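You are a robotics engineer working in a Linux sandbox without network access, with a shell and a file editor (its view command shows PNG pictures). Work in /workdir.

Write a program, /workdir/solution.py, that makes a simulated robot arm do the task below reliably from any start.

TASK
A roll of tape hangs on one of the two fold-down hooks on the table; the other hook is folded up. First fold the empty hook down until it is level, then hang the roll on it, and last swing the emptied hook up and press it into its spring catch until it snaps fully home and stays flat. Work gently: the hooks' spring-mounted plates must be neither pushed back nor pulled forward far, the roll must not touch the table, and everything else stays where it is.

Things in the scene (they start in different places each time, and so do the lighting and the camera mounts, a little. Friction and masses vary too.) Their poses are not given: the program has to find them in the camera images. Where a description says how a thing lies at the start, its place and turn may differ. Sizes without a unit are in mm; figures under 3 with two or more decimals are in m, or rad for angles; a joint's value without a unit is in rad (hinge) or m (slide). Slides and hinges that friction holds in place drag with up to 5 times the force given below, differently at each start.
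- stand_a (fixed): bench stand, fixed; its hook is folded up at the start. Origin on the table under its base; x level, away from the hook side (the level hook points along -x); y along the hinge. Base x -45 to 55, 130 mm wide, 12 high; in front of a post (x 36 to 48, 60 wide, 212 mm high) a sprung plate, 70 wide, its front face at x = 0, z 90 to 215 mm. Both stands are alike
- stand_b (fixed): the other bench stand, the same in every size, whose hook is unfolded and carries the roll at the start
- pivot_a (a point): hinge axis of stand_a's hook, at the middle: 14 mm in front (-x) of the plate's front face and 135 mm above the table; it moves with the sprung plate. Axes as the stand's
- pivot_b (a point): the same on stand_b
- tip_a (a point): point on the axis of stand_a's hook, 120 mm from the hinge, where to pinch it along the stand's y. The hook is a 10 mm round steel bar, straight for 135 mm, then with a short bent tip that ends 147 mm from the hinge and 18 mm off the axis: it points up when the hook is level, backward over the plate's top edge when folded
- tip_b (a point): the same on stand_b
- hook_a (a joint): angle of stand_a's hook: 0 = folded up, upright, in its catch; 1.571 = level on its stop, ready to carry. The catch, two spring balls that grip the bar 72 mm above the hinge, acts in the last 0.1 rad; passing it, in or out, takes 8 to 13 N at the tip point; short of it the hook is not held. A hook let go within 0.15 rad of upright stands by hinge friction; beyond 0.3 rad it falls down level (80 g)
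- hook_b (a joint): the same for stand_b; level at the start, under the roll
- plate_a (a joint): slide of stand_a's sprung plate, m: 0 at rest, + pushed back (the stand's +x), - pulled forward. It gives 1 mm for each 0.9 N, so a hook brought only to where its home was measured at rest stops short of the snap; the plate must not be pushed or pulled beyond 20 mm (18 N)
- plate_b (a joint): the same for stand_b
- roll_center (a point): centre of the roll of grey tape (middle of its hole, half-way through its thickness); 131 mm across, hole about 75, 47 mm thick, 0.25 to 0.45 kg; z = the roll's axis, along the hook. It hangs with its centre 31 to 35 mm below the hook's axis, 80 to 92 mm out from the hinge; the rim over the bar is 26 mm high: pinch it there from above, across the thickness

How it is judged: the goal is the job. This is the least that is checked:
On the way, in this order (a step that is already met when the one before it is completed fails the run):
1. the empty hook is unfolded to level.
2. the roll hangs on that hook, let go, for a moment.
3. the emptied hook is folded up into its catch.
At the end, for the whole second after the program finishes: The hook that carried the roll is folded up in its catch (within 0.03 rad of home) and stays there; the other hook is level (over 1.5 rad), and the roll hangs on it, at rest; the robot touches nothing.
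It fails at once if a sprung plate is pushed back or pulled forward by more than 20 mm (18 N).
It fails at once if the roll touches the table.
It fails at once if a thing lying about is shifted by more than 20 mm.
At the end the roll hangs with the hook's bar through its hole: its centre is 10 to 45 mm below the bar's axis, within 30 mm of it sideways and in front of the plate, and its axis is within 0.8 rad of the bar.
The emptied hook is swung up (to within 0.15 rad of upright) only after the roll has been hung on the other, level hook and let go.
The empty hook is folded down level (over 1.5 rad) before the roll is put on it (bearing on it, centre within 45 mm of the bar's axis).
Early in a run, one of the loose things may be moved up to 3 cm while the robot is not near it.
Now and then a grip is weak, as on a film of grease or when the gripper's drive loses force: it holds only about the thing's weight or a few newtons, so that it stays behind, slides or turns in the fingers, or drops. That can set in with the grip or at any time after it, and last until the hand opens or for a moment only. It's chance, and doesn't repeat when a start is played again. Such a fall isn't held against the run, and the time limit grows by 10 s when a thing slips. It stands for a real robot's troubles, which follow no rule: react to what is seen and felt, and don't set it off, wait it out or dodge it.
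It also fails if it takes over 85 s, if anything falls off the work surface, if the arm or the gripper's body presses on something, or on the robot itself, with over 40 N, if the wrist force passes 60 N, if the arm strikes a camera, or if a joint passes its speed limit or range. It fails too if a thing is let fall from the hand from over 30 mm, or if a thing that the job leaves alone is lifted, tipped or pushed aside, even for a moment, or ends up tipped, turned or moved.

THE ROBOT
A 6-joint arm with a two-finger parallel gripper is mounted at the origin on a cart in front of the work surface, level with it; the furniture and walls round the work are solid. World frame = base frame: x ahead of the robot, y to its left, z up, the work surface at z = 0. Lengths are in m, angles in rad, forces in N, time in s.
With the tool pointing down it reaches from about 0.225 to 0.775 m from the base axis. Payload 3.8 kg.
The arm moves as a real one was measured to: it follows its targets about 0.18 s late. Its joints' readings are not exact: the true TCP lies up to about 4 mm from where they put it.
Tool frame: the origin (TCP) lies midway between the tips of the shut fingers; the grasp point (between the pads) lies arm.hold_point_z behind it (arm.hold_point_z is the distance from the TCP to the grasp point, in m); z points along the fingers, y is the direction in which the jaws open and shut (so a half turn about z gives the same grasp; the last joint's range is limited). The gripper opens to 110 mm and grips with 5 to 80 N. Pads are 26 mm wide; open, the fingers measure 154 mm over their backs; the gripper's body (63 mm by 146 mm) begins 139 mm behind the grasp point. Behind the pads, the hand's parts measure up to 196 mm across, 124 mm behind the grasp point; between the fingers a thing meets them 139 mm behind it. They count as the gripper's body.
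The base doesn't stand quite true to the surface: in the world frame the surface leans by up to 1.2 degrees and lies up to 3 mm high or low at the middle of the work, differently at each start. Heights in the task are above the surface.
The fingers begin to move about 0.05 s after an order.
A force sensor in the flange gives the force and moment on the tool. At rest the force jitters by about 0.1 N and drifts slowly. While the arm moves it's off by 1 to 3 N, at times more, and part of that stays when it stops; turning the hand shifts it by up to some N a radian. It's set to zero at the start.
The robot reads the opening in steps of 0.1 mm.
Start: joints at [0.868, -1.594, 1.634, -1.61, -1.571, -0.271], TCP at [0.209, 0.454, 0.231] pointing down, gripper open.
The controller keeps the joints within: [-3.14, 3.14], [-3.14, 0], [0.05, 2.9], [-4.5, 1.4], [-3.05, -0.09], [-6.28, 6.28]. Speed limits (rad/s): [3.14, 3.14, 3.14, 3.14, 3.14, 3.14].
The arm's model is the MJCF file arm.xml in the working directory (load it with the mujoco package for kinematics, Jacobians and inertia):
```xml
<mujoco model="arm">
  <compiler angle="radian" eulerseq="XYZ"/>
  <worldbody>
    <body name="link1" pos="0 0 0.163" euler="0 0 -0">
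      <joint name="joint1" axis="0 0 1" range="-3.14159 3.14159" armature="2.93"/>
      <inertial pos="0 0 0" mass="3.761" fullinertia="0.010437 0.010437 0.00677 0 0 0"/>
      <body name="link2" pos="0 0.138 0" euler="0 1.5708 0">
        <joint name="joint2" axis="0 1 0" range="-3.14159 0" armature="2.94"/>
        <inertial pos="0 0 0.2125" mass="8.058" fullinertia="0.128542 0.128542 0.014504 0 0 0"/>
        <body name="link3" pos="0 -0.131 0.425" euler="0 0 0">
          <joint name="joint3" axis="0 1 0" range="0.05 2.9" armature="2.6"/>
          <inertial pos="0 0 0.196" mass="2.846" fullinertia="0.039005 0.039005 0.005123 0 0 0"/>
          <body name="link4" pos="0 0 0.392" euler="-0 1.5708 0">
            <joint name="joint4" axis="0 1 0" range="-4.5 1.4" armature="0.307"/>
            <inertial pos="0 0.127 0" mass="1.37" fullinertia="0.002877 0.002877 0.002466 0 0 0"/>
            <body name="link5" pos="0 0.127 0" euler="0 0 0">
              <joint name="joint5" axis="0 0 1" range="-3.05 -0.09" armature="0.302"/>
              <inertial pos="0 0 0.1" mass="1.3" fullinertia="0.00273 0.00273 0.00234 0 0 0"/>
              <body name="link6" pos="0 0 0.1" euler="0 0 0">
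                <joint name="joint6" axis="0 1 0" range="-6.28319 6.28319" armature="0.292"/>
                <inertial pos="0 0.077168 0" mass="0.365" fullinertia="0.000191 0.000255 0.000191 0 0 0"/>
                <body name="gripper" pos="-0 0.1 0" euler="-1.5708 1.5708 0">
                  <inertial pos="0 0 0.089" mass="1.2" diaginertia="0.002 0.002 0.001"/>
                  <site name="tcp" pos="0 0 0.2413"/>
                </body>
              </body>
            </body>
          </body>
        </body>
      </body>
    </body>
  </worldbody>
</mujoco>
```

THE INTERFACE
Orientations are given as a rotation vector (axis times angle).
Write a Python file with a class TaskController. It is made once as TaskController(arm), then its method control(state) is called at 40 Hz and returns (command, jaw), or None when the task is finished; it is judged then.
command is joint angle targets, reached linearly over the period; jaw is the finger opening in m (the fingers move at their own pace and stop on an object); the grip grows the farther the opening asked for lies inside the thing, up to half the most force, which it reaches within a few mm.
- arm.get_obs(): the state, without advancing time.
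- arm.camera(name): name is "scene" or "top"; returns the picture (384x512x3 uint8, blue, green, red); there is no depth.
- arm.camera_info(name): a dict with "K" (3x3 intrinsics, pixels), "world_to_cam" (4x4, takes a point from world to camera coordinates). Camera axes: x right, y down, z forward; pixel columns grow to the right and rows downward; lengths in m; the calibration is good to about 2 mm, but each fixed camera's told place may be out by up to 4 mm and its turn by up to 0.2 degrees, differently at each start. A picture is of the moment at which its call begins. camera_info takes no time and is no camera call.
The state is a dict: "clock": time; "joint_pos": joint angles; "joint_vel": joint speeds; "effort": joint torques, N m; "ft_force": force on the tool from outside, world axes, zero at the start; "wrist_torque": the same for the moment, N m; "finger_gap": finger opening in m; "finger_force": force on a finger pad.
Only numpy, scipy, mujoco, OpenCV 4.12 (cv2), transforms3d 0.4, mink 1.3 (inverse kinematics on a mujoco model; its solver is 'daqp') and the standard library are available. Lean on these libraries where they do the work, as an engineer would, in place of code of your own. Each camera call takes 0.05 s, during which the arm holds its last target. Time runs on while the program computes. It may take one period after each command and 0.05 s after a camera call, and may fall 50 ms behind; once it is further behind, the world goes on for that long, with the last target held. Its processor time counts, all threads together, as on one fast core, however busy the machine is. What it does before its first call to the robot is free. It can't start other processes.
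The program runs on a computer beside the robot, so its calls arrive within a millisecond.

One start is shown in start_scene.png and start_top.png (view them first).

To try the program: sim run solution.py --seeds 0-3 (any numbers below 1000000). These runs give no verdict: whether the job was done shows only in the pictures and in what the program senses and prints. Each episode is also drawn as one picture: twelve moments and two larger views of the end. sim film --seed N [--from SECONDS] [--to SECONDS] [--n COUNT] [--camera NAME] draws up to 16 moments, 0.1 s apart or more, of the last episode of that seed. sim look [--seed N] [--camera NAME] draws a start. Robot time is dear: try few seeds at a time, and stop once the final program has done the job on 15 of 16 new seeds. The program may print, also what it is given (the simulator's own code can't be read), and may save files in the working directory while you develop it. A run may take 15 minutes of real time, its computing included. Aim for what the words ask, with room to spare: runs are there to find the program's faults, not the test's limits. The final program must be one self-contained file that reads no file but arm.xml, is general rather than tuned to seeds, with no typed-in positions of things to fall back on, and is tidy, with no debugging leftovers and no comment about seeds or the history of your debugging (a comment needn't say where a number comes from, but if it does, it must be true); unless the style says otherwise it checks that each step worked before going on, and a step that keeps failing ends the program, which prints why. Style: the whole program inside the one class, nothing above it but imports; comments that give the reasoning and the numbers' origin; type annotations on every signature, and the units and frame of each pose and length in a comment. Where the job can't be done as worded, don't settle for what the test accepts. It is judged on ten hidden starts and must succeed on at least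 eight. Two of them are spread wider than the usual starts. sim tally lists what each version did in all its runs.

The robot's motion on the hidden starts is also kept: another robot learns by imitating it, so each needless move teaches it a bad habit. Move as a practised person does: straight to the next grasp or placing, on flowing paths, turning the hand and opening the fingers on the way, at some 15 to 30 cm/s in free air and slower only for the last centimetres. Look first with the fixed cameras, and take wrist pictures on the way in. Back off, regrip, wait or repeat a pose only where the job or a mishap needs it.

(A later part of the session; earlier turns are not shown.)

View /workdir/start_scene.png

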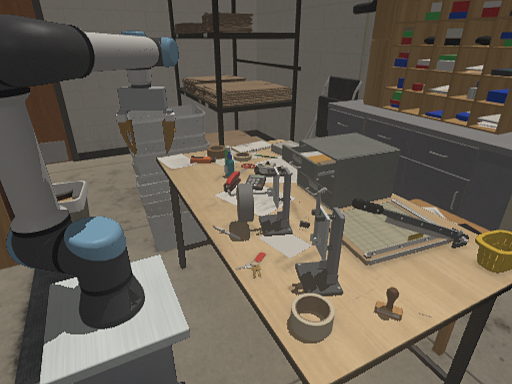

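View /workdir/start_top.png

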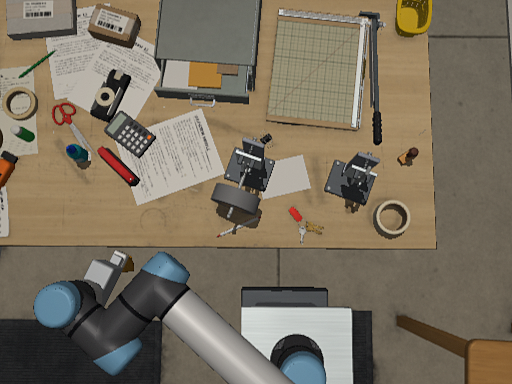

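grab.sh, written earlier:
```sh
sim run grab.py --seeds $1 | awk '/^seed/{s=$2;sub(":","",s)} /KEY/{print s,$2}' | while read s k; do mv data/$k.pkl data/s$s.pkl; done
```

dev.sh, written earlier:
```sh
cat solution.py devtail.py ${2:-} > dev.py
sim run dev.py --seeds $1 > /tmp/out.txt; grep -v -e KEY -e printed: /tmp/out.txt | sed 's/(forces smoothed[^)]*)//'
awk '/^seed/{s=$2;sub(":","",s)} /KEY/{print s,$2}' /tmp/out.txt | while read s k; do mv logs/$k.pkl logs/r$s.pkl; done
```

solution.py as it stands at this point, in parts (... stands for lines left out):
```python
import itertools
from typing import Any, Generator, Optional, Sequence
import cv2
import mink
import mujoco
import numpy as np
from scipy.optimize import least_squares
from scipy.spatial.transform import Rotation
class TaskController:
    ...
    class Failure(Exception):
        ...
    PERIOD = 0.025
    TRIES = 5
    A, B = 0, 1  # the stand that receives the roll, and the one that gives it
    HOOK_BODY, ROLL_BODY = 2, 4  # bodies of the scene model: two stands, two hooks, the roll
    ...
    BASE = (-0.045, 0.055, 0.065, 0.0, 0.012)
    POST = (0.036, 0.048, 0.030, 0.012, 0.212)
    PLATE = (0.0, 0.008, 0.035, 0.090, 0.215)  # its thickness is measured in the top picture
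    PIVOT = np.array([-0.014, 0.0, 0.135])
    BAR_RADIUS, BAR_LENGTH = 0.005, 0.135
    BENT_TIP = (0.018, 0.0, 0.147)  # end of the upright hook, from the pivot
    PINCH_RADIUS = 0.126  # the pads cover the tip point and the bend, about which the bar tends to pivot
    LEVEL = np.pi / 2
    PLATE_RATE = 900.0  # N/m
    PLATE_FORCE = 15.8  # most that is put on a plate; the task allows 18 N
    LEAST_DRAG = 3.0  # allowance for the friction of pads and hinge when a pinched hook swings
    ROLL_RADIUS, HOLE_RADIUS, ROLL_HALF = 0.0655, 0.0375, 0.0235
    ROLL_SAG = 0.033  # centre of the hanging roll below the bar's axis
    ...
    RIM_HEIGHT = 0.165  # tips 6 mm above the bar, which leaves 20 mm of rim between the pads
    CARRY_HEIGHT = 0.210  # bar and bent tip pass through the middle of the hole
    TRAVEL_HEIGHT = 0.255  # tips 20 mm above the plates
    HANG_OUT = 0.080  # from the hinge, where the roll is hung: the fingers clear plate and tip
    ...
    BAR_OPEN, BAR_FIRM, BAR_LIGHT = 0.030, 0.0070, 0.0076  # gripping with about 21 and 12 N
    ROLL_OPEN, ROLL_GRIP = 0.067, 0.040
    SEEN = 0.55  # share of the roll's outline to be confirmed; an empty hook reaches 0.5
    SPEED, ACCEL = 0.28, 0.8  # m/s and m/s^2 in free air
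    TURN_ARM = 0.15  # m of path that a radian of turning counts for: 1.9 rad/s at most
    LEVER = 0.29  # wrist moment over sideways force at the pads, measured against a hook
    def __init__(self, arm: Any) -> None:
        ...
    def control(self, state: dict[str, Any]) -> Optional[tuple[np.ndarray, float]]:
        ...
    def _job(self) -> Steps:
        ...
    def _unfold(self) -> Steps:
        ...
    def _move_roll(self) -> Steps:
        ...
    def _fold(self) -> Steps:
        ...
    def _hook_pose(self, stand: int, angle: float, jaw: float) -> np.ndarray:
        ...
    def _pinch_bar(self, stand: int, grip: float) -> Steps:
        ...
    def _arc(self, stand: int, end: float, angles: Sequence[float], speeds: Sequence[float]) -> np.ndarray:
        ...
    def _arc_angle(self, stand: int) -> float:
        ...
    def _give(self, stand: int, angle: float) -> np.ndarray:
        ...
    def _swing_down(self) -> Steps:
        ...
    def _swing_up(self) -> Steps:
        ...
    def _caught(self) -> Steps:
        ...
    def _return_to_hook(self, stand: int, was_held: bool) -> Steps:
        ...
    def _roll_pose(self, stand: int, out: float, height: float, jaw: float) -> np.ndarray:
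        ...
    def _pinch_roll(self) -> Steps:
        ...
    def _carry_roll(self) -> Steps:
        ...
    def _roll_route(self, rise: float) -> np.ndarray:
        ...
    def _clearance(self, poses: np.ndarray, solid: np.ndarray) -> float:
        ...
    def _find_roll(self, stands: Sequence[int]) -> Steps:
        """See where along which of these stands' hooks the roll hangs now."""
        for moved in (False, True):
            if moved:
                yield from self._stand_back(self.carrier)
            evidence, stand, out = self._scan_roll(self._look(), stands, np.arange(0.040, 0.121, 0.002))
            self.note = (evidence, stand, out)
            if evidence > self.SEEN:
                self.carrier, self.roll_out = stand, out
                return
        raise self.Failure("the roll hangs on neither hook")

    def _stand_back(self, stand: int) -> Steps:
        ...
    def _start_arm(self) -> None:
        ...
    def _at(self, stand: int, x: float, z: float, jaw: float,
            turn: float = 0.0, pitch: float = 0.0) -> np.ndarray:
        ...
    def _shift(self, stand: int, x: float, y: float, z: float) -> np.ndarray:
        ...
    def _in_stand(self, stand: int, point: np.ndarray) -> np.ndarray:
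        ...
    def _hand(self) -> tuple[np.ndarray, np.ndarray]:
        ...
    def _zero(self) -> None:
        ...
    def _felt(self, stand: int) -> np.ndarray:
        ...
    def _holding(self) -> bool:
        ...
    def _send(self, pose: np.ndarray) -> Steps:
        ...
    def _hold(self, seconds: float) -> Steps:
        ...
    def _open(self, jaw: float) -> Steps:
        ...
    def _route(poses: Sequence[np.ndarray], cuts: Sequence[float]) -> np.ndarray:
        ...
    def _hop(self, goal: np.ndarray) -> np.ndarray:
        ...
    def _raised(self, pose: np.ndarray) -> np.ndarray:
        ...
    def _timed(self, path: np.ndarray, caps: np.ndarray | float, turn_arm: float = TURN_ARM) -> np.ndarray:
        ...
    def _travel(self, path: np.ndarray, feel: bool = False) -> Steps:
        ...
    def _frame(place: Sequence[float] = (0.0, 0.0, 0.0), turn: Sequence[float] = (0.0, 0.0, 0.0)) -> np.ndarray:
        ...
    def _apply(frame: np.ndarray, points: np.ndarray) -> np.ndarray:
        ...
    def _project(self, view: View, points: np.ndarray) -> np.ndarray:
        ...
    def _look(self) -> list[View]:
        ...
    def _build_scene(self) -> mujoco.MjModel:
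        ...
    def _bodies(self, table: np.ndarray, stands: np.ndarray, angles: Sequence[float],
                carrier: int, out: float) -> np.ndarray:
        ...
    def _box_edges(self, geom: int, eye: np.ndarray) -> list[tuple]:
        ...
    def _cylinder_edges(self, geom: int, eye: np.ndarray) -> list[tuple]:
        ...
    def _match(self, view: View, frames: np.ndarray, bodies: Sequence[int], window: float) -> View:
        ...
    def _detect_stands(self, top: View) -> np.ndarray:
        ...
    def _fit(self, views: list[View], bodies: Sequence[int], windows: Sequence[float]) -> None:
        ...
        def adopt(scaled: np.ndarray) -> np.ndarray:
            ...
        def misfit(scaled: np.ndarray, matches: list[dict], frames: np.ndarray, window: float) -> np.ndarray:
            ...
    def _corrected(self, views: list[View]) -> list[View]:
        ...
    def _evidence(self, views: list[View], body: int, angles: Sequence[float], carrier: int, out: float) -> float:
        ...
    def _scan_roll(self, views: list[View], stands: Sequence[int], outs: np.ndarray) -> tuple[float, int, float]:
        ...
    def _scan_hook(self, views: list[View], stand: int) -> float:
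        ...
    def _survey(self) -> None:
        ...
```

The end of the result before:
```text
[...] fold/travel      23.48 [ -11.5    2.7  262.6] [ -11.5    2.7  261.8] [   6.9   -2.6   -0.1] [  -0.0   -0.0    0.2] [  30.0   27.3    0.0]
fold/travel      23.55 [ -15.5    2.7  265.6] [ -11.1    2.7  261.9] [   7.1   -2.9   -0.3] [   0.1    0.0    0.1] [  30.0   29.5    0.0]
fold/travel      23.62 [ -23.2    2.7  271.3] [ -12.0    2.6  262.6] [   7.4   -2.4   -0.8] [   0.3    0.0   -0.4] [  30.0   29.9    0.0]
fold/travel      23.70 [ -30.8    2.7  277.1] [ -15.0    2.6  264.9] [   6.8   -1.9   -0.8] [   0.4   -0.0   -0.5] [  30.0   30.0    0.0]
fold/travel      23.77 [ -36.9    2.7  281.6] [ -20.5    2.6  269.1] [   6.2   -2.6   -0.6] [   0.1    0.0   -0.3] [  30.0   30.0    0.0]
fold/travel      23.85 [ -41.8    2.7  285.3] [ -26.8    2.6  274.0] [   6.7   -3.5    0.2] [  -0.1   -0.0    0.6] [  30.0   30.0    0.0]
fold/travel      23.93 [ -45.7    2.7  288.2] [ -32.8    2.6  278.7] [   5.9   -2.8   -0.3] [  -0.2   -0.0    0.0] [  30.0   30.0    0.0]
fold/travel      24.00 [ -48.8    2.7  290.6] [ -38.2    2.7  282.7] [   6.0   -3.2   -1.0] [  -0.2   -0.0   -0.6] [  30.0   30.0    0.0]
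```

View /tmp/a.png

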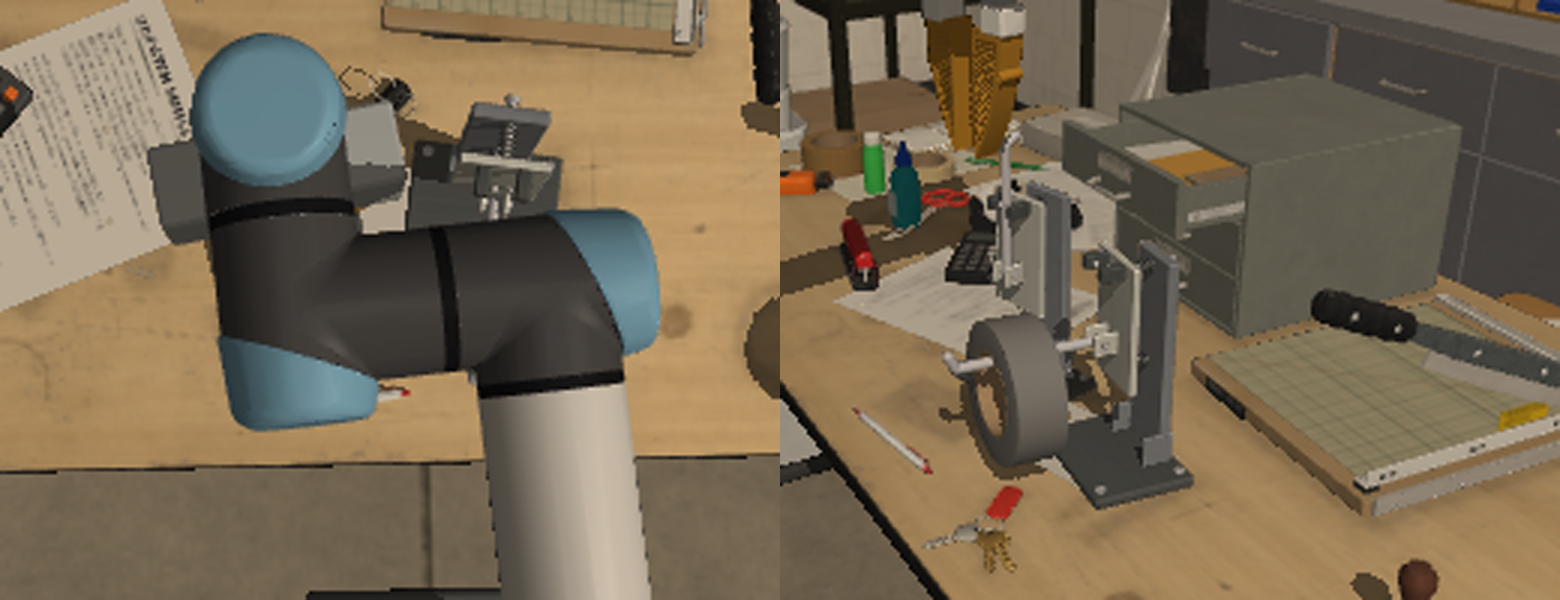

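```bash
cd /workdir; python - <<'E'
s=open('solution.py').read()
a='''            if evidence > self.SEEN:
                self.carrier'''
assert s.count(a)==1
s=s.replace(a,'''            # With one camera's view blocked, it is enough that the best match is where it last was.
            if evidence > self.SEEN or (stand == self.carrier and abs(out - self.roll_out) < 0.004):
                self.carrier''')
s=s.replace("true ones score about 0.8, false ones 0.3","true ones score about 0.8, false ones up to 0.5")
open('solution.py','w').write(s)
E
awk 'length>120' solution.py; sed -n 345,720p solution.py; sim run solution.py --seeds 1000-1007 | sed 's/(forces smoothed[^)]*)//'
```

```text
                return False
            forces.append(self._felt(self.A))
            jolt, hand = forces[-1] - np.median(forces[-14:], axis=0), self._hand()[0]
            # A roll that has slid in the fingers meets the bar up to 20 mm early.
            landing = hand[2] < self.RIM_HEIGHT + rise + 0.026 and np.linalg.norm(hand[:2] - path[-1, :2]) < 0.02
            if landing and jolt[2] > 5.0:
                self.pose[:3] = hand
                return True
            # Go back to B after a knock, or if the grip weakens while B is the nearer hook: a sound
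            # one stays at 40 N, and the opening shrinks when the pads run off the rim.
            grips.append(self.state["finger_force"])
            weak = max(grips[-3:]) < 33.0 or self.state["finger_gap"] < 2 * self.ROLL_HALF - 0.004
            knocked = not landing and np.hypot(jolt[0], jolt[1]) > 6.0
            if knocked or (weak and i < 0.4 * len(poses)):
                reached = max(i - 7, 0)  # the arm is 7 periods behind its orders
                yield from self._travel(np.vstack([poses[reached::-1], path[0]]), feel=True)
                return False
        return False

    def _roll_route(self, rise: float) -> np.ndarray:
        """The shortest path from hook B on to hook A on which the roll stays clear of both stands.

        The roll is drawn off, taken across and threaded on.  Where the stands crowd each other it
        swings out farther, goes over the hooks, or keeps to one side within its hole's play.
        """
        bar = np.linspace((0.0, 0.0, 0.0), (-self.BAR_LENGTH, 0.0, 0.0), 14)
        tip = np.linspace(bar[-1], (-self.TIP_OUT, 0.0, self.TIP_UP), 3)
        corners = list(itertools.product((self.PLATE[0], self.POST[1]), (-self.PLATE[2], self.PLATE[2]),
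                                         np.linspace(self.PLATE[3], self.PLATE[4], 4)))
        local = np.vstack([self.PIVOT + bar, self.PIVOT + tip, corners])
        solid = np.vstack([self._apply(self._frame((x, y, rise), (0.0, 0.0, yaw)), local)
                           for x, y, yaw in self.stands])
        height, jaw = self.CARRY_HEIGHT + rise, self.ROLL_GRIP
        lifted = np.r_[self.pose[:2], height, self.pose[3:]]
        # The path ends 15 mm too low, so that the bar is met whatever the error in height.
        hang = [self._roll_pose(self.A, self.HANG_OUT, z, jaw) for z in (height, self.RIM_HEIGHT + rise - 0.015)]
        apart = 0.012 * np.sign(self._in_stand(self.B, hang[0][:3])[1])
        # Distances from the hinge at which to turn off; the roll is past the tip at 0.176.
        outs, paths, costs = (0.192, 0.215, 0.24, 0.275), [], []
        for side, lift in itertools.product((0.0, apart), (0.0, 0.05, 0.11)):
            for out_b, out_a in itertools.product(outs, outs):
                off = self._roll_pose(self.B, out_b, height, jaw) + self._shift(self.B, 0.0, -side, 0.0)
                on = self._roll_pose(self.A, out_a, height, jaw) + self._shift(self.A, 0.0, side, 0.0)
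                over = [pose + self._shift(self.A, 0.0, 0.0, lift) for pose in (off, on) if lift]
                path = self._route([self.pose, lifted, off, *over, on, *hang],
                                   [0.022, out_b - 0.17, *[0.06] * len(over), out_a - 0.17, 0.022])
                aloft = path[path[:, 2] > height - 1e-4][::3]
                # Wanted: 18 mm of room, and a hand outside the 225 mm that the arm cannot reach into.
                lack = (50 * max(0.0, 0.018 - self._clearance(aloft, solid))
                        + 5 * max(0.0, 0.235 - np.hypot(aloft[:, 0], aloft[:, 1]).min()))
                paths.append(path)
                costs.append((lack, np.linalg.norm(np.diff(path[:, :3], axis=0), axis=1).sum()))
            if min(costs)[0] == 0.0:
                break
        return paths[int(np.argmin(np.sum(costs, axis=1)))]

    def _clearance(self, poses: np.ndarray, solid: np.ndarray) -> float:
        """Least room between the roll, held at these poses, and bars through the points (table frame)."""
        axis = np.stack([np.sin(poses[:, 3]), -np.cos(poses[:, 3]), 0 * poses[:, 3]], 1)
        centre = poses[:, :3] - (0.0, 0.0, self.RIM_HEIGHT - self.PIVOT[2] + self.ROLL_SAG)
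        offset = solid - centre[:, None]
        along = np.einsum("ijk,ik->ij", offset, axis)
        radius = np.sqrt(np.maximum(np.sum(offset ** 2, 2) - along ** 2, 0.0))
        radial = np.maximum(radius - self.ROLL_RADIUS, self.HOLE_RADIUS - radius)
        gaps = np.hypot(np.maximum(radial, 0.0), np.maximum(abs(along) - self.ROLL_HALF, 0.0))
        return float(gaps.min()) - self.BAR_RADIUS

    def _find_roll(self, stands: Sequence[int]) -> Steps:
        """See where along which of these stands' hooks the roll hangs now."""
        for attempt in range(self.TRIES):
            evidence, stand, out = self._scan_roll(self._look(), stands, np.arange(0.040, 0.121, 0.002))
            # With one camera's view blocked, it is enough that the best match is where it last was.
            if evidence > self.SEEN or (stand == self.carrier and abs(out - self.roll_out) < 0.004):
                self.carrier, self.roll_out = stand, out
                return
            # The arm hides it, or else it is still swinging.
            yield from self._stand_back(self.carrier) if attempt == 0 else self._hold(0.7)
        raise self.Failure("the roll hangs on neither hook")

    def _stand_back(self, stand: int) -> Steps:
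        """Clear the cameras' view of a stand: go up, and towards the robot's base."""
        up = self._raised(self.pose)
        away = up.copy()
        away[:2] = 0.26 * self.stands[stand, :2] / np.linalg.norm(self.stands[stand, :2])  # just within reach
        away[2] += 0.04
        yield from self._travel(self._route([self.pose, up, away], [0.03]))
        yield from self._hold(0.1)

    # ------------------------------------------------------------------ motion and touch

    def _start_arm(self) -> None:
        """Take over the arm's present pose as the ordered one."""
        self.ik.update(self.state["joint_pos"])
        point, tool = self._hand()
        # Of the two equal ways to point down, keep the one that the hand is nearer to.
        self.down = self._frame(turn=(np.pi, 0.0, 0.0) if tool[0, 0] > 0 else (0.0, np.pi, 0.0))
        heading = tool @ self.down[0, :3]
        self.pose = np.array([*point, np.arctan2(heading[1], heading[0]), 0.0, 0.110])
        self._zero()

    def _at(self, stand: int, x: float, z: float, jaw: float,
            turn: float = 0.0, pitch: float = 0.0) -> np.ndarray:
        """Hand pose with the grasp point at (x, 0, z) in a stand's frame, turned from its heading."""
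        x0, y0, yaw = self.stands[stand]
        return np.array([x0, y0, 0.0, yaw + turn, pitch, jaw]) + self._shift(stand, x, 0.0, z)

    def _shift(self, stand: int, x: float, y: float, z: float) -> np.ndarray:
        """Pose offset (table frame) for a move along a stand's axes."""
        c, s = np.cos(self.stands[stand, 2]), np.sin(self.stands[stand, 2])
        return np.array([c * x - s * y, s * x + c * y, z, 0.0, 0.0, 0.0])

    def _in_stand(self, stand: int, point: np.ndarray) -> np.ndarray:
        """A point of the table frame in a stand's frame."""
        x, y, yaw = self.stands[stand]
        return (point - (x, y, 0.0)) @ self._frame(turn=(0.0, 0.0, yaw))[:3, :3]

    def _hand(self) -> tuple[np.ndarray, np.ndarray]:
        """Measured grasp point (table frame) and the tool's rotation matrix (world frame)."""
        self.data.qpos[:] = self.state["joint_pos"]
        mujoco.mj_kinematics(self.model, self.data)
        tool = self.data.site_xmat[0].reshape(3, 3).copy()
        point = self.data.site_xpos[0] - self.arm.hold_point_z * tool[:, 2]
        return (point - self.table[:3, 3]) @ self.table[:3, :3], tool

    def _zero(self) -> None:
        """Take the present wrist readings as no load: they shift with every move and turn."""
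        self.rest = (self.state["ft_force"].copy(), self.state["wrist_torque"].copy())

    def _felt(self, stand: int) -> np.ndarray:
        """Force on the fingers since the last zeroing, along a stand's axes.

        Across the fingers it is taken from the moment, which is far less noisy than the force.
        """
        axis = self._hand()[1][:, 2]
        force, moment = self.state["ft_force"] - self.rest[0], self.state["wrist_torque"] - self.rest[1]
        total = np.cross(moment, axis) / self.LEVER + (force @ axis) * axis
        return total @ self._frame(turn=(0.0, 0.0, self.stands[stand, 2]))[:3, :3]

    def _holding(self) -> bool:
        """Is something between the pads?  One or two readings of nothing may be a bounce."""
        return self.state["clock"] - self.last_grip < 2.5 * self.PERIOD

    def _send(self, pose: np.ndarray) -> Steps:
        """Order one hand pose for one period."""
        self.pose = pose.copy()
        tcp = (self.table @ self._frame(pose[:3], (0.0, 0.0, pose[3])) @ self._frame(turn=(0.0, pose[4], 0.0))
               @ self.down @ self._frame((0.0, 0.0, self.arm.hold_point_z)))
        self.ik_task.set_target(mink.SE3.from_matrix(tcp))
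        for _ in range(2):
            step = mink.solve_ik(self.ik, [self.ik_task], 1.0, "daqp", 1e-8, limits=self.ik_limits)
            self.ik.integrate_inplace(step, 1.0)
        yield self.ik.q.copy(), float(pose[5])

    def _hold(self, seconds: float) -> Steps:
        """Keep the present order."""
        for _ in range(round(seconds / self.PERIOD)):
            yield from self._send(self.pose)

    def _open(self, jaw: float) -> Steps:
        """Let go, and wait only until the pads are off the thing."""
        self.pose[5] = jaw
        yield from self._hold(0.15)

    @staticmethod
    def _route(poses: Sequence[np.ndarray], cuts: Sequence[float]) -> np.ndarray:
        """Dense path through the poses, each corner rounded from cuts[i] m before to as far after it."""
        pieces, start = [], poses[0]
        t = np.linspace(0.0, 1.0, 30, endpoint=False)[:, None]
        for before, corner, after, cut in zip(poses, poses[1:], poses[2:], cuts):
            back = np.linalg.norm((before - corner)[:3]) + 1e-9
            ahead = np.linalg.norm((after - corner)[:3]) + 1e-9
            entry = corner + (before - corner) * min(cut / back, 1.0 if before is poses[0] else 0.5)
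            leave = corner + (after - corner) * min(cut / ahead, 1.0 if after is poses[-1] else 0.5)
            pieces += [start + t * (entry - start), (1 - t) ** 2 * entry + 2 * t * (1 - t) * corner + t ** 2 * leave]
            start = leave
        return np.vstack([*pieces, start + t * (poses[-1] - start), poses[-1]])

    def _hop(self, goal: np.ndarray) -> np.ndarray:
        """Path straight up out of one grasp, over the stands and straight down into the next."""
        return self._route([self.pose, self._raised(self.pose), self._raised(goal), goal], [0.065, 0.055])

    def _raised(self, pose: np.ndarray) -> np.ndarray:
        """The same pose, high enough for the fingers to pass over the stands."""
        return np.r_[pose[:2], max(pose[2], self.TRAVEL_HEIGHT), pose[3:]]

    def _timed(self, path: np.ndarray, caps: np.ndarray | float, turn_arm: float = TURN_ARM) -> np.ndarray:
        """One pose per period along a path, from rest to rest, within the speed caps (m/s)."""
        steps = np.diff(path[:, :5] * (1.0, 1.0, 1.0, turn_arm, turn_arm), axis=0)
        lengths = np.linalg.norm(steps, axis=1)
        keep = np.r_[True, lengths > 1e-7]
        if keep.sum() < 3:
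            return path[-1:]
        path, caps = path[keep], np.broadcast_to(caps, keep.shape)[keep]
        steps, lengths = steps[keep[1:]], lengths[keep[1:]]
        # In a bend the sideways acceleration limits the speed.
        bend = np.linalg.norm(np.diff(steps / lengths[:, None], axis=0), axis=1) * 2 / (lengths[1:] + lengths[:-1])
        square = np.minimum(caps ** 2, np.r_[0.0, self.ACCEL / (bend + 1e-6), 0.0])
        # Speed squared may change by 2 a ds: a running minimum forwards, then backwards.
        ramp = 2 * self.ACCEL * np.r_[0.0, np.cumsum(lengths)]
        square = np.minimum.accumulate(square - ramp) + ramp
        square = np.minimum.accumulate((square + ramp)[::-1])[::-1] - ramp
        speed = np.sqrt(np.maximum(square, 0.0))
        times = np.r_[0.0, np.cumsum(2 * lengths / (speed[1:] + speed[:-1]))]
        ticks = np.arange(1, np.ceil(times[-1] / self.PERIOD) + 1) * self.PERIOD
        return np.stack([np.interp(ticks, times, column) for column in path.T], 1)

    def _travel(self, path: np.ndarray, feel: bool = False) -> Steps:
        """Follow a path, easing off over its last centimetres.  True if its end was reached.

        With feel, stop if the fingers come down on something or lose what they carry.
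        """
        left = np.linalg.norm(path[:, :3] - path[-1, :3], axis=1)
        poses = self._timed(path, np.minimum(self.SPEED, 0.04 + 3.0 * left))
        lifts, carrying = [], self.state["finger_force"] > 0.1
        for pose in [*poses, *[poses[-1]] * 4]:  # the arm is late
            yield from self._send(pose)
            hand = self._hand()[0]
            lifts.append(self.state["ft_force"][2])
            landed = hand[2] < self.RIM_HEIGHT + 0.035 and lifts[-1] - np.median(lifts[-10:]) > 6.0
            if feel and (landed or (carrying and not self._holding())):
                self.pose[:3] = hand
                return False
        return True

    # ------------------------------------------------------------------ vision

    @staticmethod
    def _frame(place: Sequence[float] = (0.0, 0.0, 0.0), turn: Sequence[float] = (0.0, 0.0, 0.0)) -> np.ndarray:
        """4x4 transform from a place and a rotation vector."""
        frame = np.eye(4)
        frame[:3, :3] = cv2.Rodrigues(np.array(turn, float))[0]
        frame[:3, 3] = place
        return frame

    @staticmethod
    def _apply(frame: np.ndarray, points: np.ndarray) -> np.ndarray:
        """Points carried through a 4x4 transform."""
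        return points @ frame[:3, :3].T + frame[:3, 3]

    def _project(self, view: Arrays, points: np.ndarray) -> np.ndarray:
        """Pixels (column, row) of world points."""
        rays = self._apply(view["world_to_cam"], points) @ view["K"].T
        return rays[..., :2] / rays[..., 2:]

    def _look(self) -> list[Arrays]:
        """Top and scene pictures with their calibration."""
        pictures = {name: self.arm.camera(name).astype(np.float32) for name in ("top", "scene")}
        # The root of the relative brightness makes edges alike in any light and in shadow.
        return [{**self.arm.camera_info(name), "picture": picture, "tone": np.sqrt(picture / picture.mean())}
                for name, picture in pictures.items()]

    def _build_scene(self) -> mujoco.MjModel:
        """Solid model of the stands, hooks and roll, for their outlines and for what hides what."""
        stand = "".join(f'<geom type="box" pos="{(x0 + x1) / 2} 0 {(z0 + z1) / 2}" '
                        f'size="{(x1 - x0) / 2} {half} {(z1 - z0) / 2}"/>'
                        for x0, x1, half, z0, z1 in (self.BASE, self.POST, self.PLATE))
        hook = f'<geom type="cylinder" fromto="0 0 0.015 0 0 {self.BAR_LENGTH}" size="{self.BAR_RADIUS}"/>'
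        roll = f'<geom type="cylinder" zaxis="1 0 0" size="{self.ROLL_RADIUS} {self.ROLL_HALF}"/>'
        bodies = "".join(f'<body mocap="true">{geoms}</body>' for geoms in (stand, stand, hook, hook, roll))
        return mujoco.MjModel.from_xml_string(f"<mujoco><worldbody>{bodies}</worldbody></mujoco>")

    def _bodies(self, table: np.ndarray, stands: np.ndarray, angles: Sequence[float],
                carrier: int, out: float) -> np.ndarray:
        """World frames of the model's bodies, with the roll out m from the carrier's hinge."""
        bases = [table @ self._frame((x, y, 0.0), (0.0, 0.0, yaw)) for x, y, yaw in stands]
        hooks = [base @ self._frame(self.PIVOT, (0.0, -angle, 0.0)) for base, angle in zip(bases, angles)]
        return np.array([*bases, *hooks, bases[carrier] @ self._frame(self.PIVOT - (out, 0.0, self.ROLL_SAG))])

    def _box_edges(self, geom: int, eye: np.ndarray) -> list[tuple]:
        """Outline of a box seen from eye, as (points, tangent, inward, sign), all in its own frame.

        The sign says whether the inside is brighter (1), darker (-1) or may be either (0).
        """
        size, axes, edges = self.scene.geom_size[geom], np.eye(3), []
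        for (i, j), si, sj in itertools.product(((0, 1), (0, 2), (1, 2)), (1, -1), (1, -1)):
            k = 3 - i - j
            seen_i, seen_j = si * eye[i] > size[i], sj * eye[j] > size[j]
            lit = geom % 3 == 2 and j == 2 and sj == 1  # the plate's top face shines
            if size[k] > 0.01 and (lit or seen_i != seen_j):
                along = np.linspace(-1.0, 1.0, int(size[k] / 0.003))[:, None] * (size[k] - 0.005)
                edges.append((si * size[i] * axes[i] + sj * size[j] * axes[j] + along * axes[k], axes[k],
                              -si * axes[i] if seen_j else -sj * axes[j],
                              1 if lit else -1 if geom % 3 == 0 else 0))  # the base is darker than the table
        return edges

    def _cylinder_edges(self, geom: int, eye: np.ndarray) -> list[tuple]:
        """The same for a cylinder: two grazing lines and, for the roll, the free parts of its rims."""
        (radius, half, _), axis, edges = self.scene.geom_size[geom], np.array([0.0, 0.0, 1.0]), []
        along = np.linspace(-1.0, 1.0, int(half / 0.003))[:, None] * (half - 0.004) * axis
        graze = np.arccos(radius / max(radius, np.hypot(eye[0], eye[1])))
        for angle in np.arctan2(eye[1], eye[0]) + np.array([graze, -graze]):
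            normal = np.array([np.cos(angle), np.sin(angle), 0.0])
            edges.append((radius * normal + along, axis, -normal, 0))
        if radius > self.BAR_RADIUS:
            angles = np.linspace(0.0, 2 * np.pi, 60, endpoint=False)
            normals = np.stack([np.cos(angles), np.sin(angles), 0 * angles], 1)
            for end in (1, -1):
                face_seen = end * eye[2] > half
                rim = normals[(normals @ eye > radius) != face_seen]
                edges.append((radius * rim + end * half * axis, np.cross(axis, rim),
                              -rim if face_seen else -end * axis, 0))
        return edges

    def _match(self, view: Arrays, frames: np.ndarray, bodies: Sequence[int], window: float) -> Arrays:
        """Find the picture's edges within window pixels of the visible outline of some bodies.

        Per outline point: its body, world point and normal in the picture, the edge's pixel and
        shift along that normal, a weight of 0 to 1 for the edge, and whether the point is visible.
        """
        model, data = self.scene, self.scene_data
        data.mocap_pos[:] = frames[:, :3, 3]
        data.mocap_quat[:] = Rotation.from_matrix(frames[:, :3, :3]).as_quat(scalar_first=True)
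        mujoco.mj_kinematics(model, data)
        eye, rows = np.linalg.inv(view["world_to_cam"])[:3, 3], []
        for geom in np.flatnonzero(np.isin(model.geom_bodyid - 1, bodies)):
            turn, centre = data.geom_xmat[geom].reshape(3, 3), data.geom_xpos[geom]
            outline = self._box_edges if model.geom_type[geom] == mujoco.mjtGeom.mjGEOM_BOX else self._cylinder_edges
            for points, tangent, inward, sign in outline(geom, (eye - centre) @ turn):
                ones = np.ones((len(points), 1))
                rows.append(np.hstack([points @ turn.T + centre, ones * tangent @ turn.T,
                                       ones * inward @ turn.T, ones * (geom, sign)]))
        points, tangent, inward, geoms, sign = np.split(np.vstack(rows), [3, 6, 9, 10], axis=1)
        geoms = geoms[:, 0].astype(int)

        # A point is visible if the ray to a spot 1 mm inside the outline meets its own solid first.
        rays = points + 0.001 * inward - eye
        rays /= np.linalg.norm(rays, axis=1, keepdims=True)
        hit = np.zeros(len(rays), np.int32)
        mujoco.mj_multiRay(model, data, eye, rays.ravel(), None, True, -1, hit,
                           np.zeros(len(rays)), None, len(rays), 10.0)

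        pixels = self._project(view, points)
        along = self._project(view, points + 0.001 * tangent) - pixels
        normal = along[:, ::-1] * (1, -1) / (np.linalg.norm(along, axis=1, keepdims=True) + 1e-9)
        normal *= np.sign(np.sum((self._project(view, points + 0.001 * inward) - pixels) * normal, 1, keepdims=True))

        # Tone profiles across the outline in quarter pixels; an edge is the rise over 1.5 pixels.
        shifts = np.arange(-window - 0.75, window + 0.76, 0.25)
        grid = (pixels[:, None] + shifts[:, None] * normal[:, None]).astype(np.float32)
        profile = cv2.remap(view["tone"], grid, None, cv2.INTER_LINEAR, borderMode=cv2.BORDER_REPLICATE)
        rise, shifts = profile[:, 6:] - profile[:, :-6], shifts[3:-3]
        strength = np.where(sign == 0, np.sqrt(np.mean(rise ** 2, 2)), sign * rise.mean(2))
        crest = np.zeros_like(strength)
        crest[:, 1:-1] = strength[:, 1:-1] * (strength[:, 1:-1] >= np.maximum(strength[:, :-2], strength[:, 2:]))
        best = np.argmax(crest * (1 - 0.4 * (shifts / window) ** 2), 1)  # nearer edges are preferred
        weight = np.clip(crest[np.arange(len(best)), best] / 0.08 - 0.2, 0.0, 1.0) * (hit == geoms)
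        return {"body": model.geom_bodyid[geoms] - 1, "point": points, "normal": normal,
                "pixel": pixels + shifts[best, None] * normal, "shift": shifts[best], "weight": weight,
                "visible": hit == geoms}

    def _detect_stands(self, top: Arrays) -> list[tuple[float, float, float]]:
        """The three likeliest places (x, y, yaw) of a stand in the top picture, world frame."""
        # Cues: pairs of stand-frame points (mm) of which the first is the brighter, measured on
        # top pictures and mirrored in y.  The red channel parts the stands best from the wood.
        cues = [[((4, y, 215), (20, y - 5, 212)) for y in (14, 22, 29)],  # plate's top, gap behind
                [((4, y, 215), (-6, y - 5, 215)) for y in (14, 22, 29)],  # plate's top, in front of it
                [((41, y, 212), (28, y - 3, 212)) for y in (12, 22)],  # post's top, gap
                [((x, 73, 10), (x, 58, 12)) for x in (-22, -8, 6, 20, 33)],  # table, base's side
                [((-53, y, 6), (-38, y, 12)) for y in (10, 25, 40)],  # table, base's front
                [((-35, 53, 13), (-23, 53, 12)), ((-35, 53, 13), (-35, 41, 12)),
                 ((45, 53, 13), (33, 53, 12))]]  # bolt, base
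        red = np.log(top["picture"][..., 2] + 10.0)

        # Every thin bright spot over the table within reach is tried as part of a plate's top.
        rows, columns = np.nonzero(cv2.morphologyEx(red, cv2.MORPH_TOPHAT, np.ones((5, 5), np.uint8)) > 0.25)
        camera = np.linalg.inv(top["world_to_cam"])
        rays = np.stack([columns, rows, np.ones_like(rows)], 1) @ np.linalg.inv(top["K"]).T @ camera[:3, :3].T
        spots = (camera[:2, 3] + rays[:, :2] * (self.PLATE[4] - camera[2, 3]) / rays[:, 2:]) @ (1, 1j)
        spots = spots[(spots.real > 0.25) & (abs(spots) < 0.92)]
        # Places and headings are complex numbers; the hooks point to the robot's side.
        turns = np.exp(1j * np.radians(np.arange(-88, 89, 4)))[:, None]
        origin = spots[:, None, None] - turns * np.array([0.004 + 0.02j, 0.004 - 0.02j])
        turn, origin = np.broadcast_to(turns, origin.shape).ravel(), origin.ravel()
        score = np.zeros(len(origin))
        # Each cue thins out the guesses, which keeps the search fast.
        for pairs, keep in zip(cues, (20000, 8000, 4000, 2000, 2000, 2000)):
seed 1000: ran (24.61 s, 0.68 s of it while the program computed)
  peaks : {'wrist_N': 12.46, 'joint_speed': 0.4}
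  printed:
    Done at 23.3 s.
seed 1001: ran (22.77 s, 0.32 s of it while the program computed)
  peaks : {'wrist_N': 10.52, 'joint_speed': 0.44}
  printed:
    Done at 21.5 s.
seed 1002: ran (26.27 s, 0.39 s of it while the program computed)
  peaks : {'wrist_N': 13.76, 'joint_speed': 0.45}
  printed:
    Done at 25.0 s.
seed 1003: ran (23.42 s, 0.62 s of it while the program computed)
  peaks : {'wrist_N': 11.92, 'joint_speed': 0.53}
  printed:
    Done at 22.1 s.
seed 1004: ran (23.06 s, 0.56 s of it while the program computed)
  peaks : {'wrist_N': 12.04, 'joint_speed': 0.61}
  printed:
    Done at 21.8 s.
seed 1005: ran (23.24 s, 0.54 s of it while the program computed)
  peaks : {'wrist_N': 11.69, 'joint_speed': 0.53}
  printed:
    Done at 21.9 s.
seed 1006: ran (27.34 s, 0.52 s of it while the program computed)
  peaks : {'wrist_N': 11.7, 'joint_speed': 0.43}
  printed:
    Done at 26.0 s.
seed 1007: ran (25.61 s, 0.58 s of it while the program computed)
  peaks : {'wrist_N': 10.94, 'joint_speed': 0.43}
  printed:
    Done at 24.3 s.
seed 1000 drawn, picture: /workdir/pics/film_66_1000.png
seed 1001 drawn, picture: /workdir/pics/film_66_1001.png
seed 1002 drawn, picture: /workdir/pics/film_66_1002.png
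seed 1003 drawn, picture: /workdir/pics/film_66_1003.png
seed 1004 drawn, picture: /workdir/pics/film_66_1004.png
seed 1005 drawn, picture: /workdir/pics/film_66_1005.png
seed 1006 drawn, picture: /workdir/pics/film_66_1006.png
seed 1007 drawn, picture: /workdir/pics/film_66_1007.png
8 run
```

```bash
cd /workdir; sim run solution.py --seeds 1008-1015 | sed 's/(forces smoothed[^)]*)//' | grep -v -e printed -e drawn; python - <<'E'
import cv2,glob,numpy as np
T=[]
for s in range(1000,1016):
    im=cv2.imread(glob.glob(f'pics/film_*_{s}.png')[0])[675:,600:]
    t=cv2.resize(im[125:365,225:445],None,fx=2.1,fy=2.1,interpolation=cv2.INTER_CUBIC); cv2.putText(t,str(s),(5,20),0,.7,(0,0,255),2); T.append(t)
for k in (0,1): cv2.imwrite(f'/tmp/e{k}.png',np.vstack([np.hstack(T[8*k+i:8*k+i+4]) for i in (0,4)]))
E
```

View /tmp/e0.png

View /tmp/e1.png

```text
seed 1008: ran (24.56 s, 0.63 s of it while the program computed)
  peaks : {'wrist_N': 11.49, 'joint_speed': 0.52}
    Done at 23.3 s.
seed 1009: ran (25.64 s, 0.59 s of it while the program computed)
  peaks : {'wrist_N': 10.35, 'joint_speed': 0.55}
    10.4 s: no sound grip on the roll; taking it again.
    Done at 24.3 s.
seed 1010: ran (25.1 s, 0.3 s of it while the program computed)
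  peaks : {'wrist_N': 14.14, 'joint_speed': 0.53}
    Done at 23.8 s.
seed 1011: ran (23.46 s, 0.71 s of it while the program computed)
  peaks : {'wrist_N': 12.11, 'joint_speed': 0.44}
    Done at 22.2 s.
seed 1012: ran (21.67 s, 0.57 s of it while the program computed)
  peaks : {'wrist_N': 12.94, 'joint_speed': 0.49}
    Done at 20.4 s.
seed 1013: ran (22.62 s, 0.34 s of it while the program computed)
  peaks : {'wrist_N': 12.78, 'joint_speed': 0.5}
    Done at 21.3 s.
seed 1014: ran (25.72 s, 0.62 s of it while the program computed)
  peaks : {'wrist_N': 10.53, 'joint_speed': 0.49}
    Done at 24.4 s.
seed 1015: ran (24.97 s, 0.47 s of it while the program computed)
  peaks : {'wrist_N': 12.53, 'joint_speed': 0.48}
    Done at 23.7 s.
8 run
```

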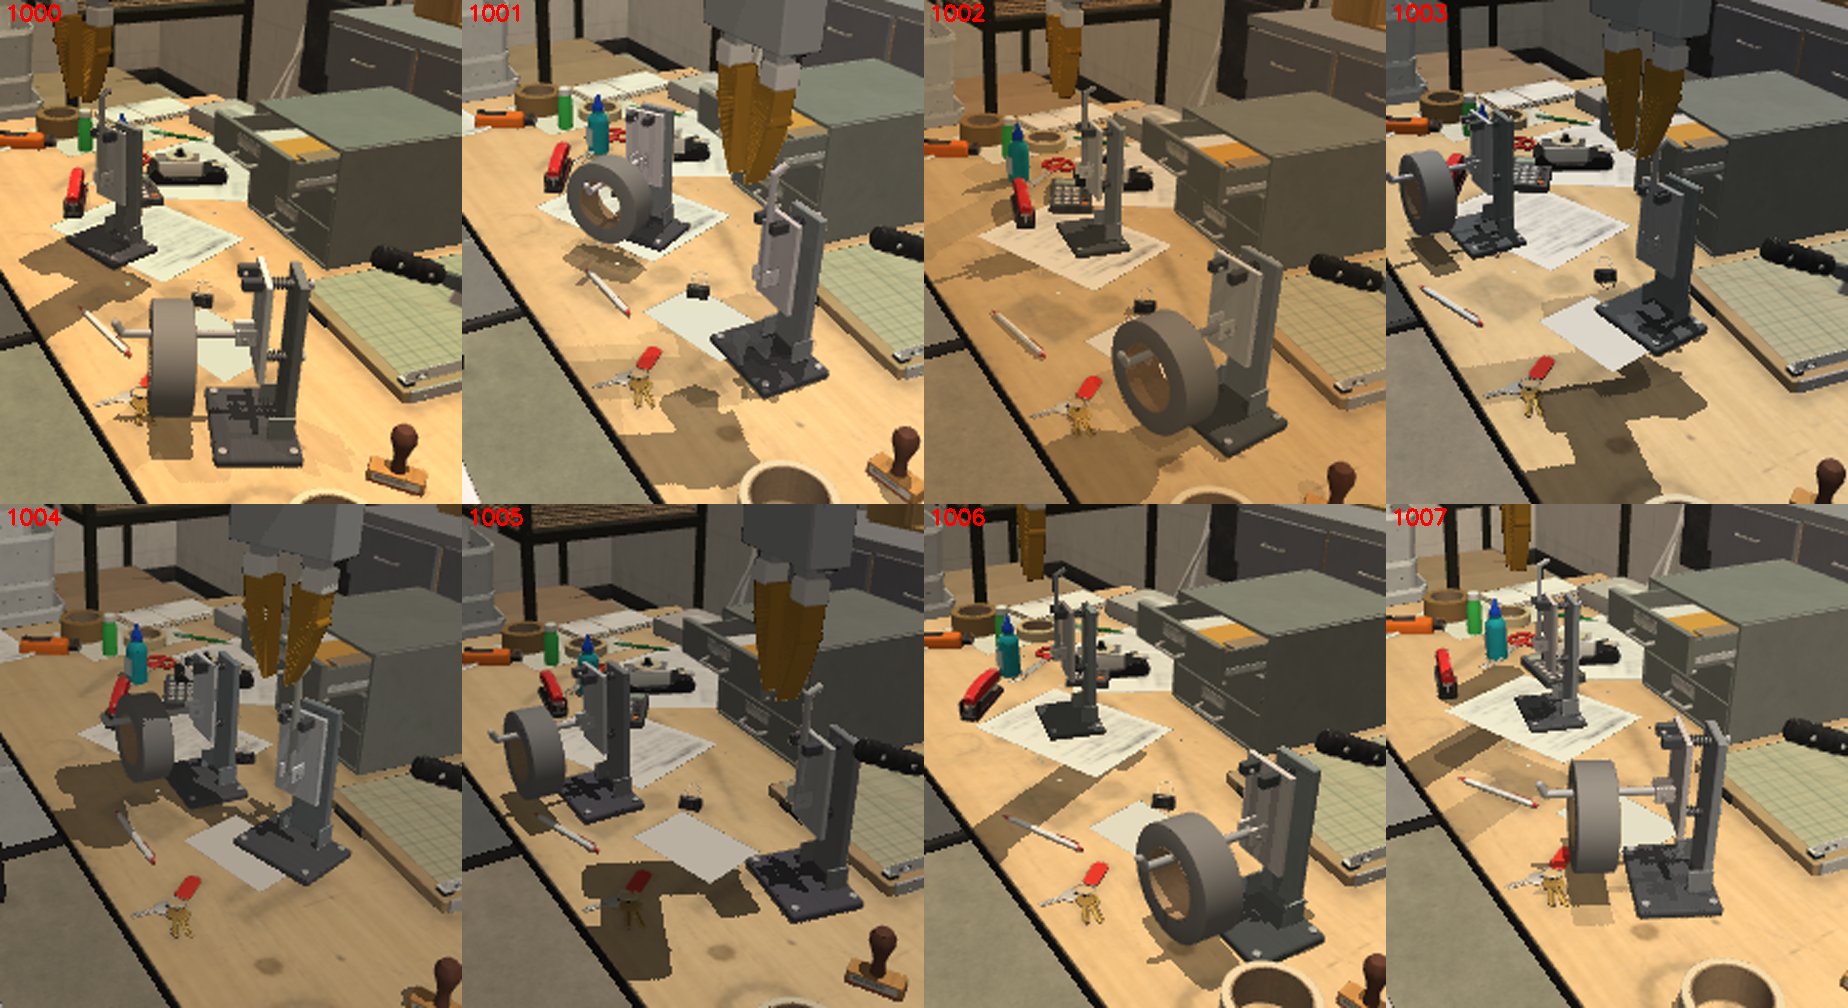

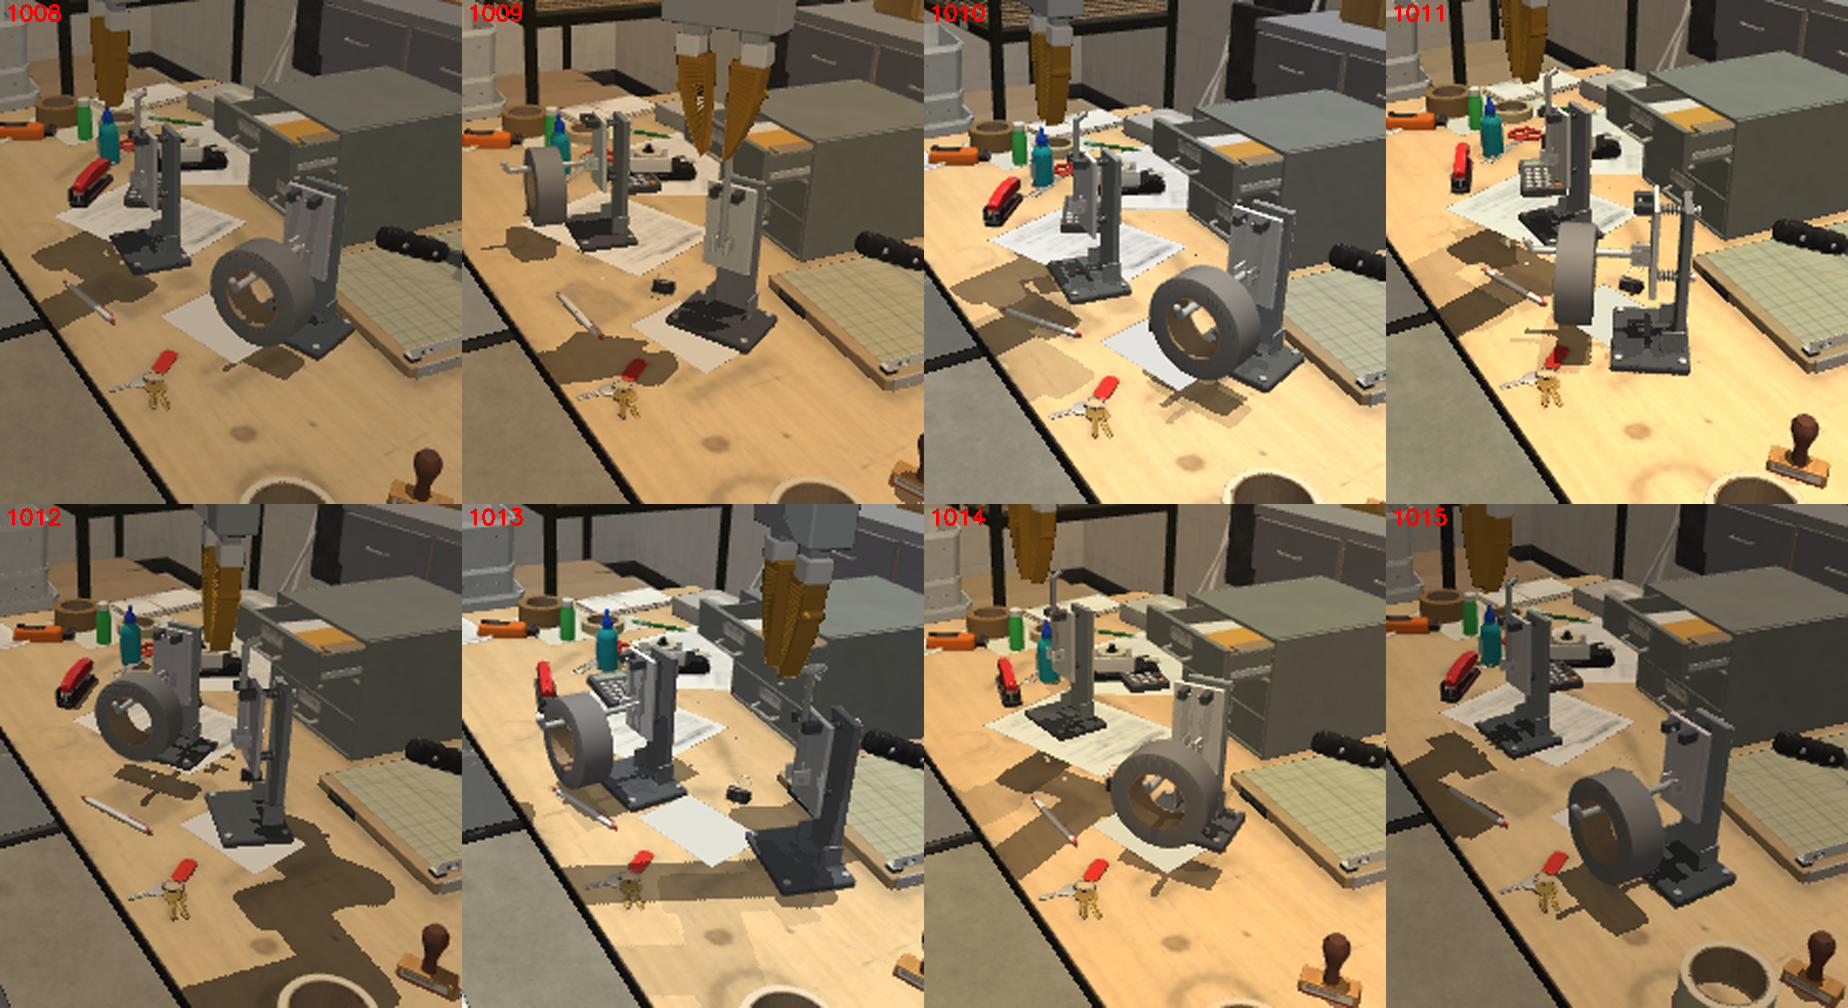

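```bash
cd /workdir; sim tally | cut -c1-170 | tail -40; grep -n -i -e seed -e note -e debug -e pickle solution.py; head -12 solution.py; wc -l solution.py; mkdir -p dev_tools; mv chk.py coarse.py conv.py dev.py dev.sh devtail.py endcheck.py ev.py exp.py grab.py grab.sh hard.py inj*.py learn.py offline.py ovl.py perc.py show.py summ.py wide.py data logs looks dev_tools/; ls
```

```text
versions 1-3: 35 runs
version 4, dev.py: 1 runs, on seeds 7; peak wrist force 11 N, highest fall 0 mm, largest shift of a thing to be left alone 0 mm
version 5, dev.py: 4 runs, on seeds 0-3; peak wrist force 18 N, highest fall 0 mm, largest shift of a thing to be left alone 0 mm
version 6, dev.py: 8 runs, on seeds 4-11; peak wrist force 14 N, highest fall 0 mm, largest shift of a thing to be left alone 0 mm
version 7, dev.py: 1 runs, on seeds 12; peak wrist force 11 N, highest fall 0 mm, largest shift of a thing to be left alone 0 mm
version 8, dev.py: 1 runs, on seeds 13; peak wrist force 19 N, highest fall 12 mm, largest shift of a thing to be left alone 0 mm
version 9, dev.py: 3 runs, on seeds 14-16; peak wrist force 13 N, highest fall 0 mm, largest shift of a thing to be left alone 0 mm
version 10, dev.py: 1 runs, on seeds 17; peak wrist force 9 N, highest fall 590 mm, largest shift of a thing to be left alone 0 mm
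version 11, dev.py: 1 runs, on seeds 18; peak wrist force 14 N, highest fall 0 mm, largest shift of a thing to be left alone 0 mm
version 12, dev.py: 1 runs, on seeds 19; peak wrist force 11 N, highest fall 0 mm, largest shift of a thing to be left alone 0 mm
version 13, dev.py: 1 runs, on seeds 196; peak wrist force 14 N, highest fall 0 mm, largest shift of a thing to be left alone 0 mm
version 14, dev.py: 1 runs, on seeds 20; peak wrist force 13 N, highest fall 0 mm, largest shift of a thing to be left alone 0 mm
version 15, solution.py as it stands: 16 runs, on seeds 1000-1015; peak wrist force 14 N, highest fall 0 mm, largest shift of a thing to be left alone 0 mm
import itertools
from typing import Any, Generator, Optional, Sequence

import cv2
import mink
import mujoco
import numpy as np
from scipy.optimize import least_squares
from scipy.spatial.transform import Rotation


class TaskController:
817 solution.py
arm.xml
dev_tools
pics
solution.py
start_scene.png
start_top.png
```

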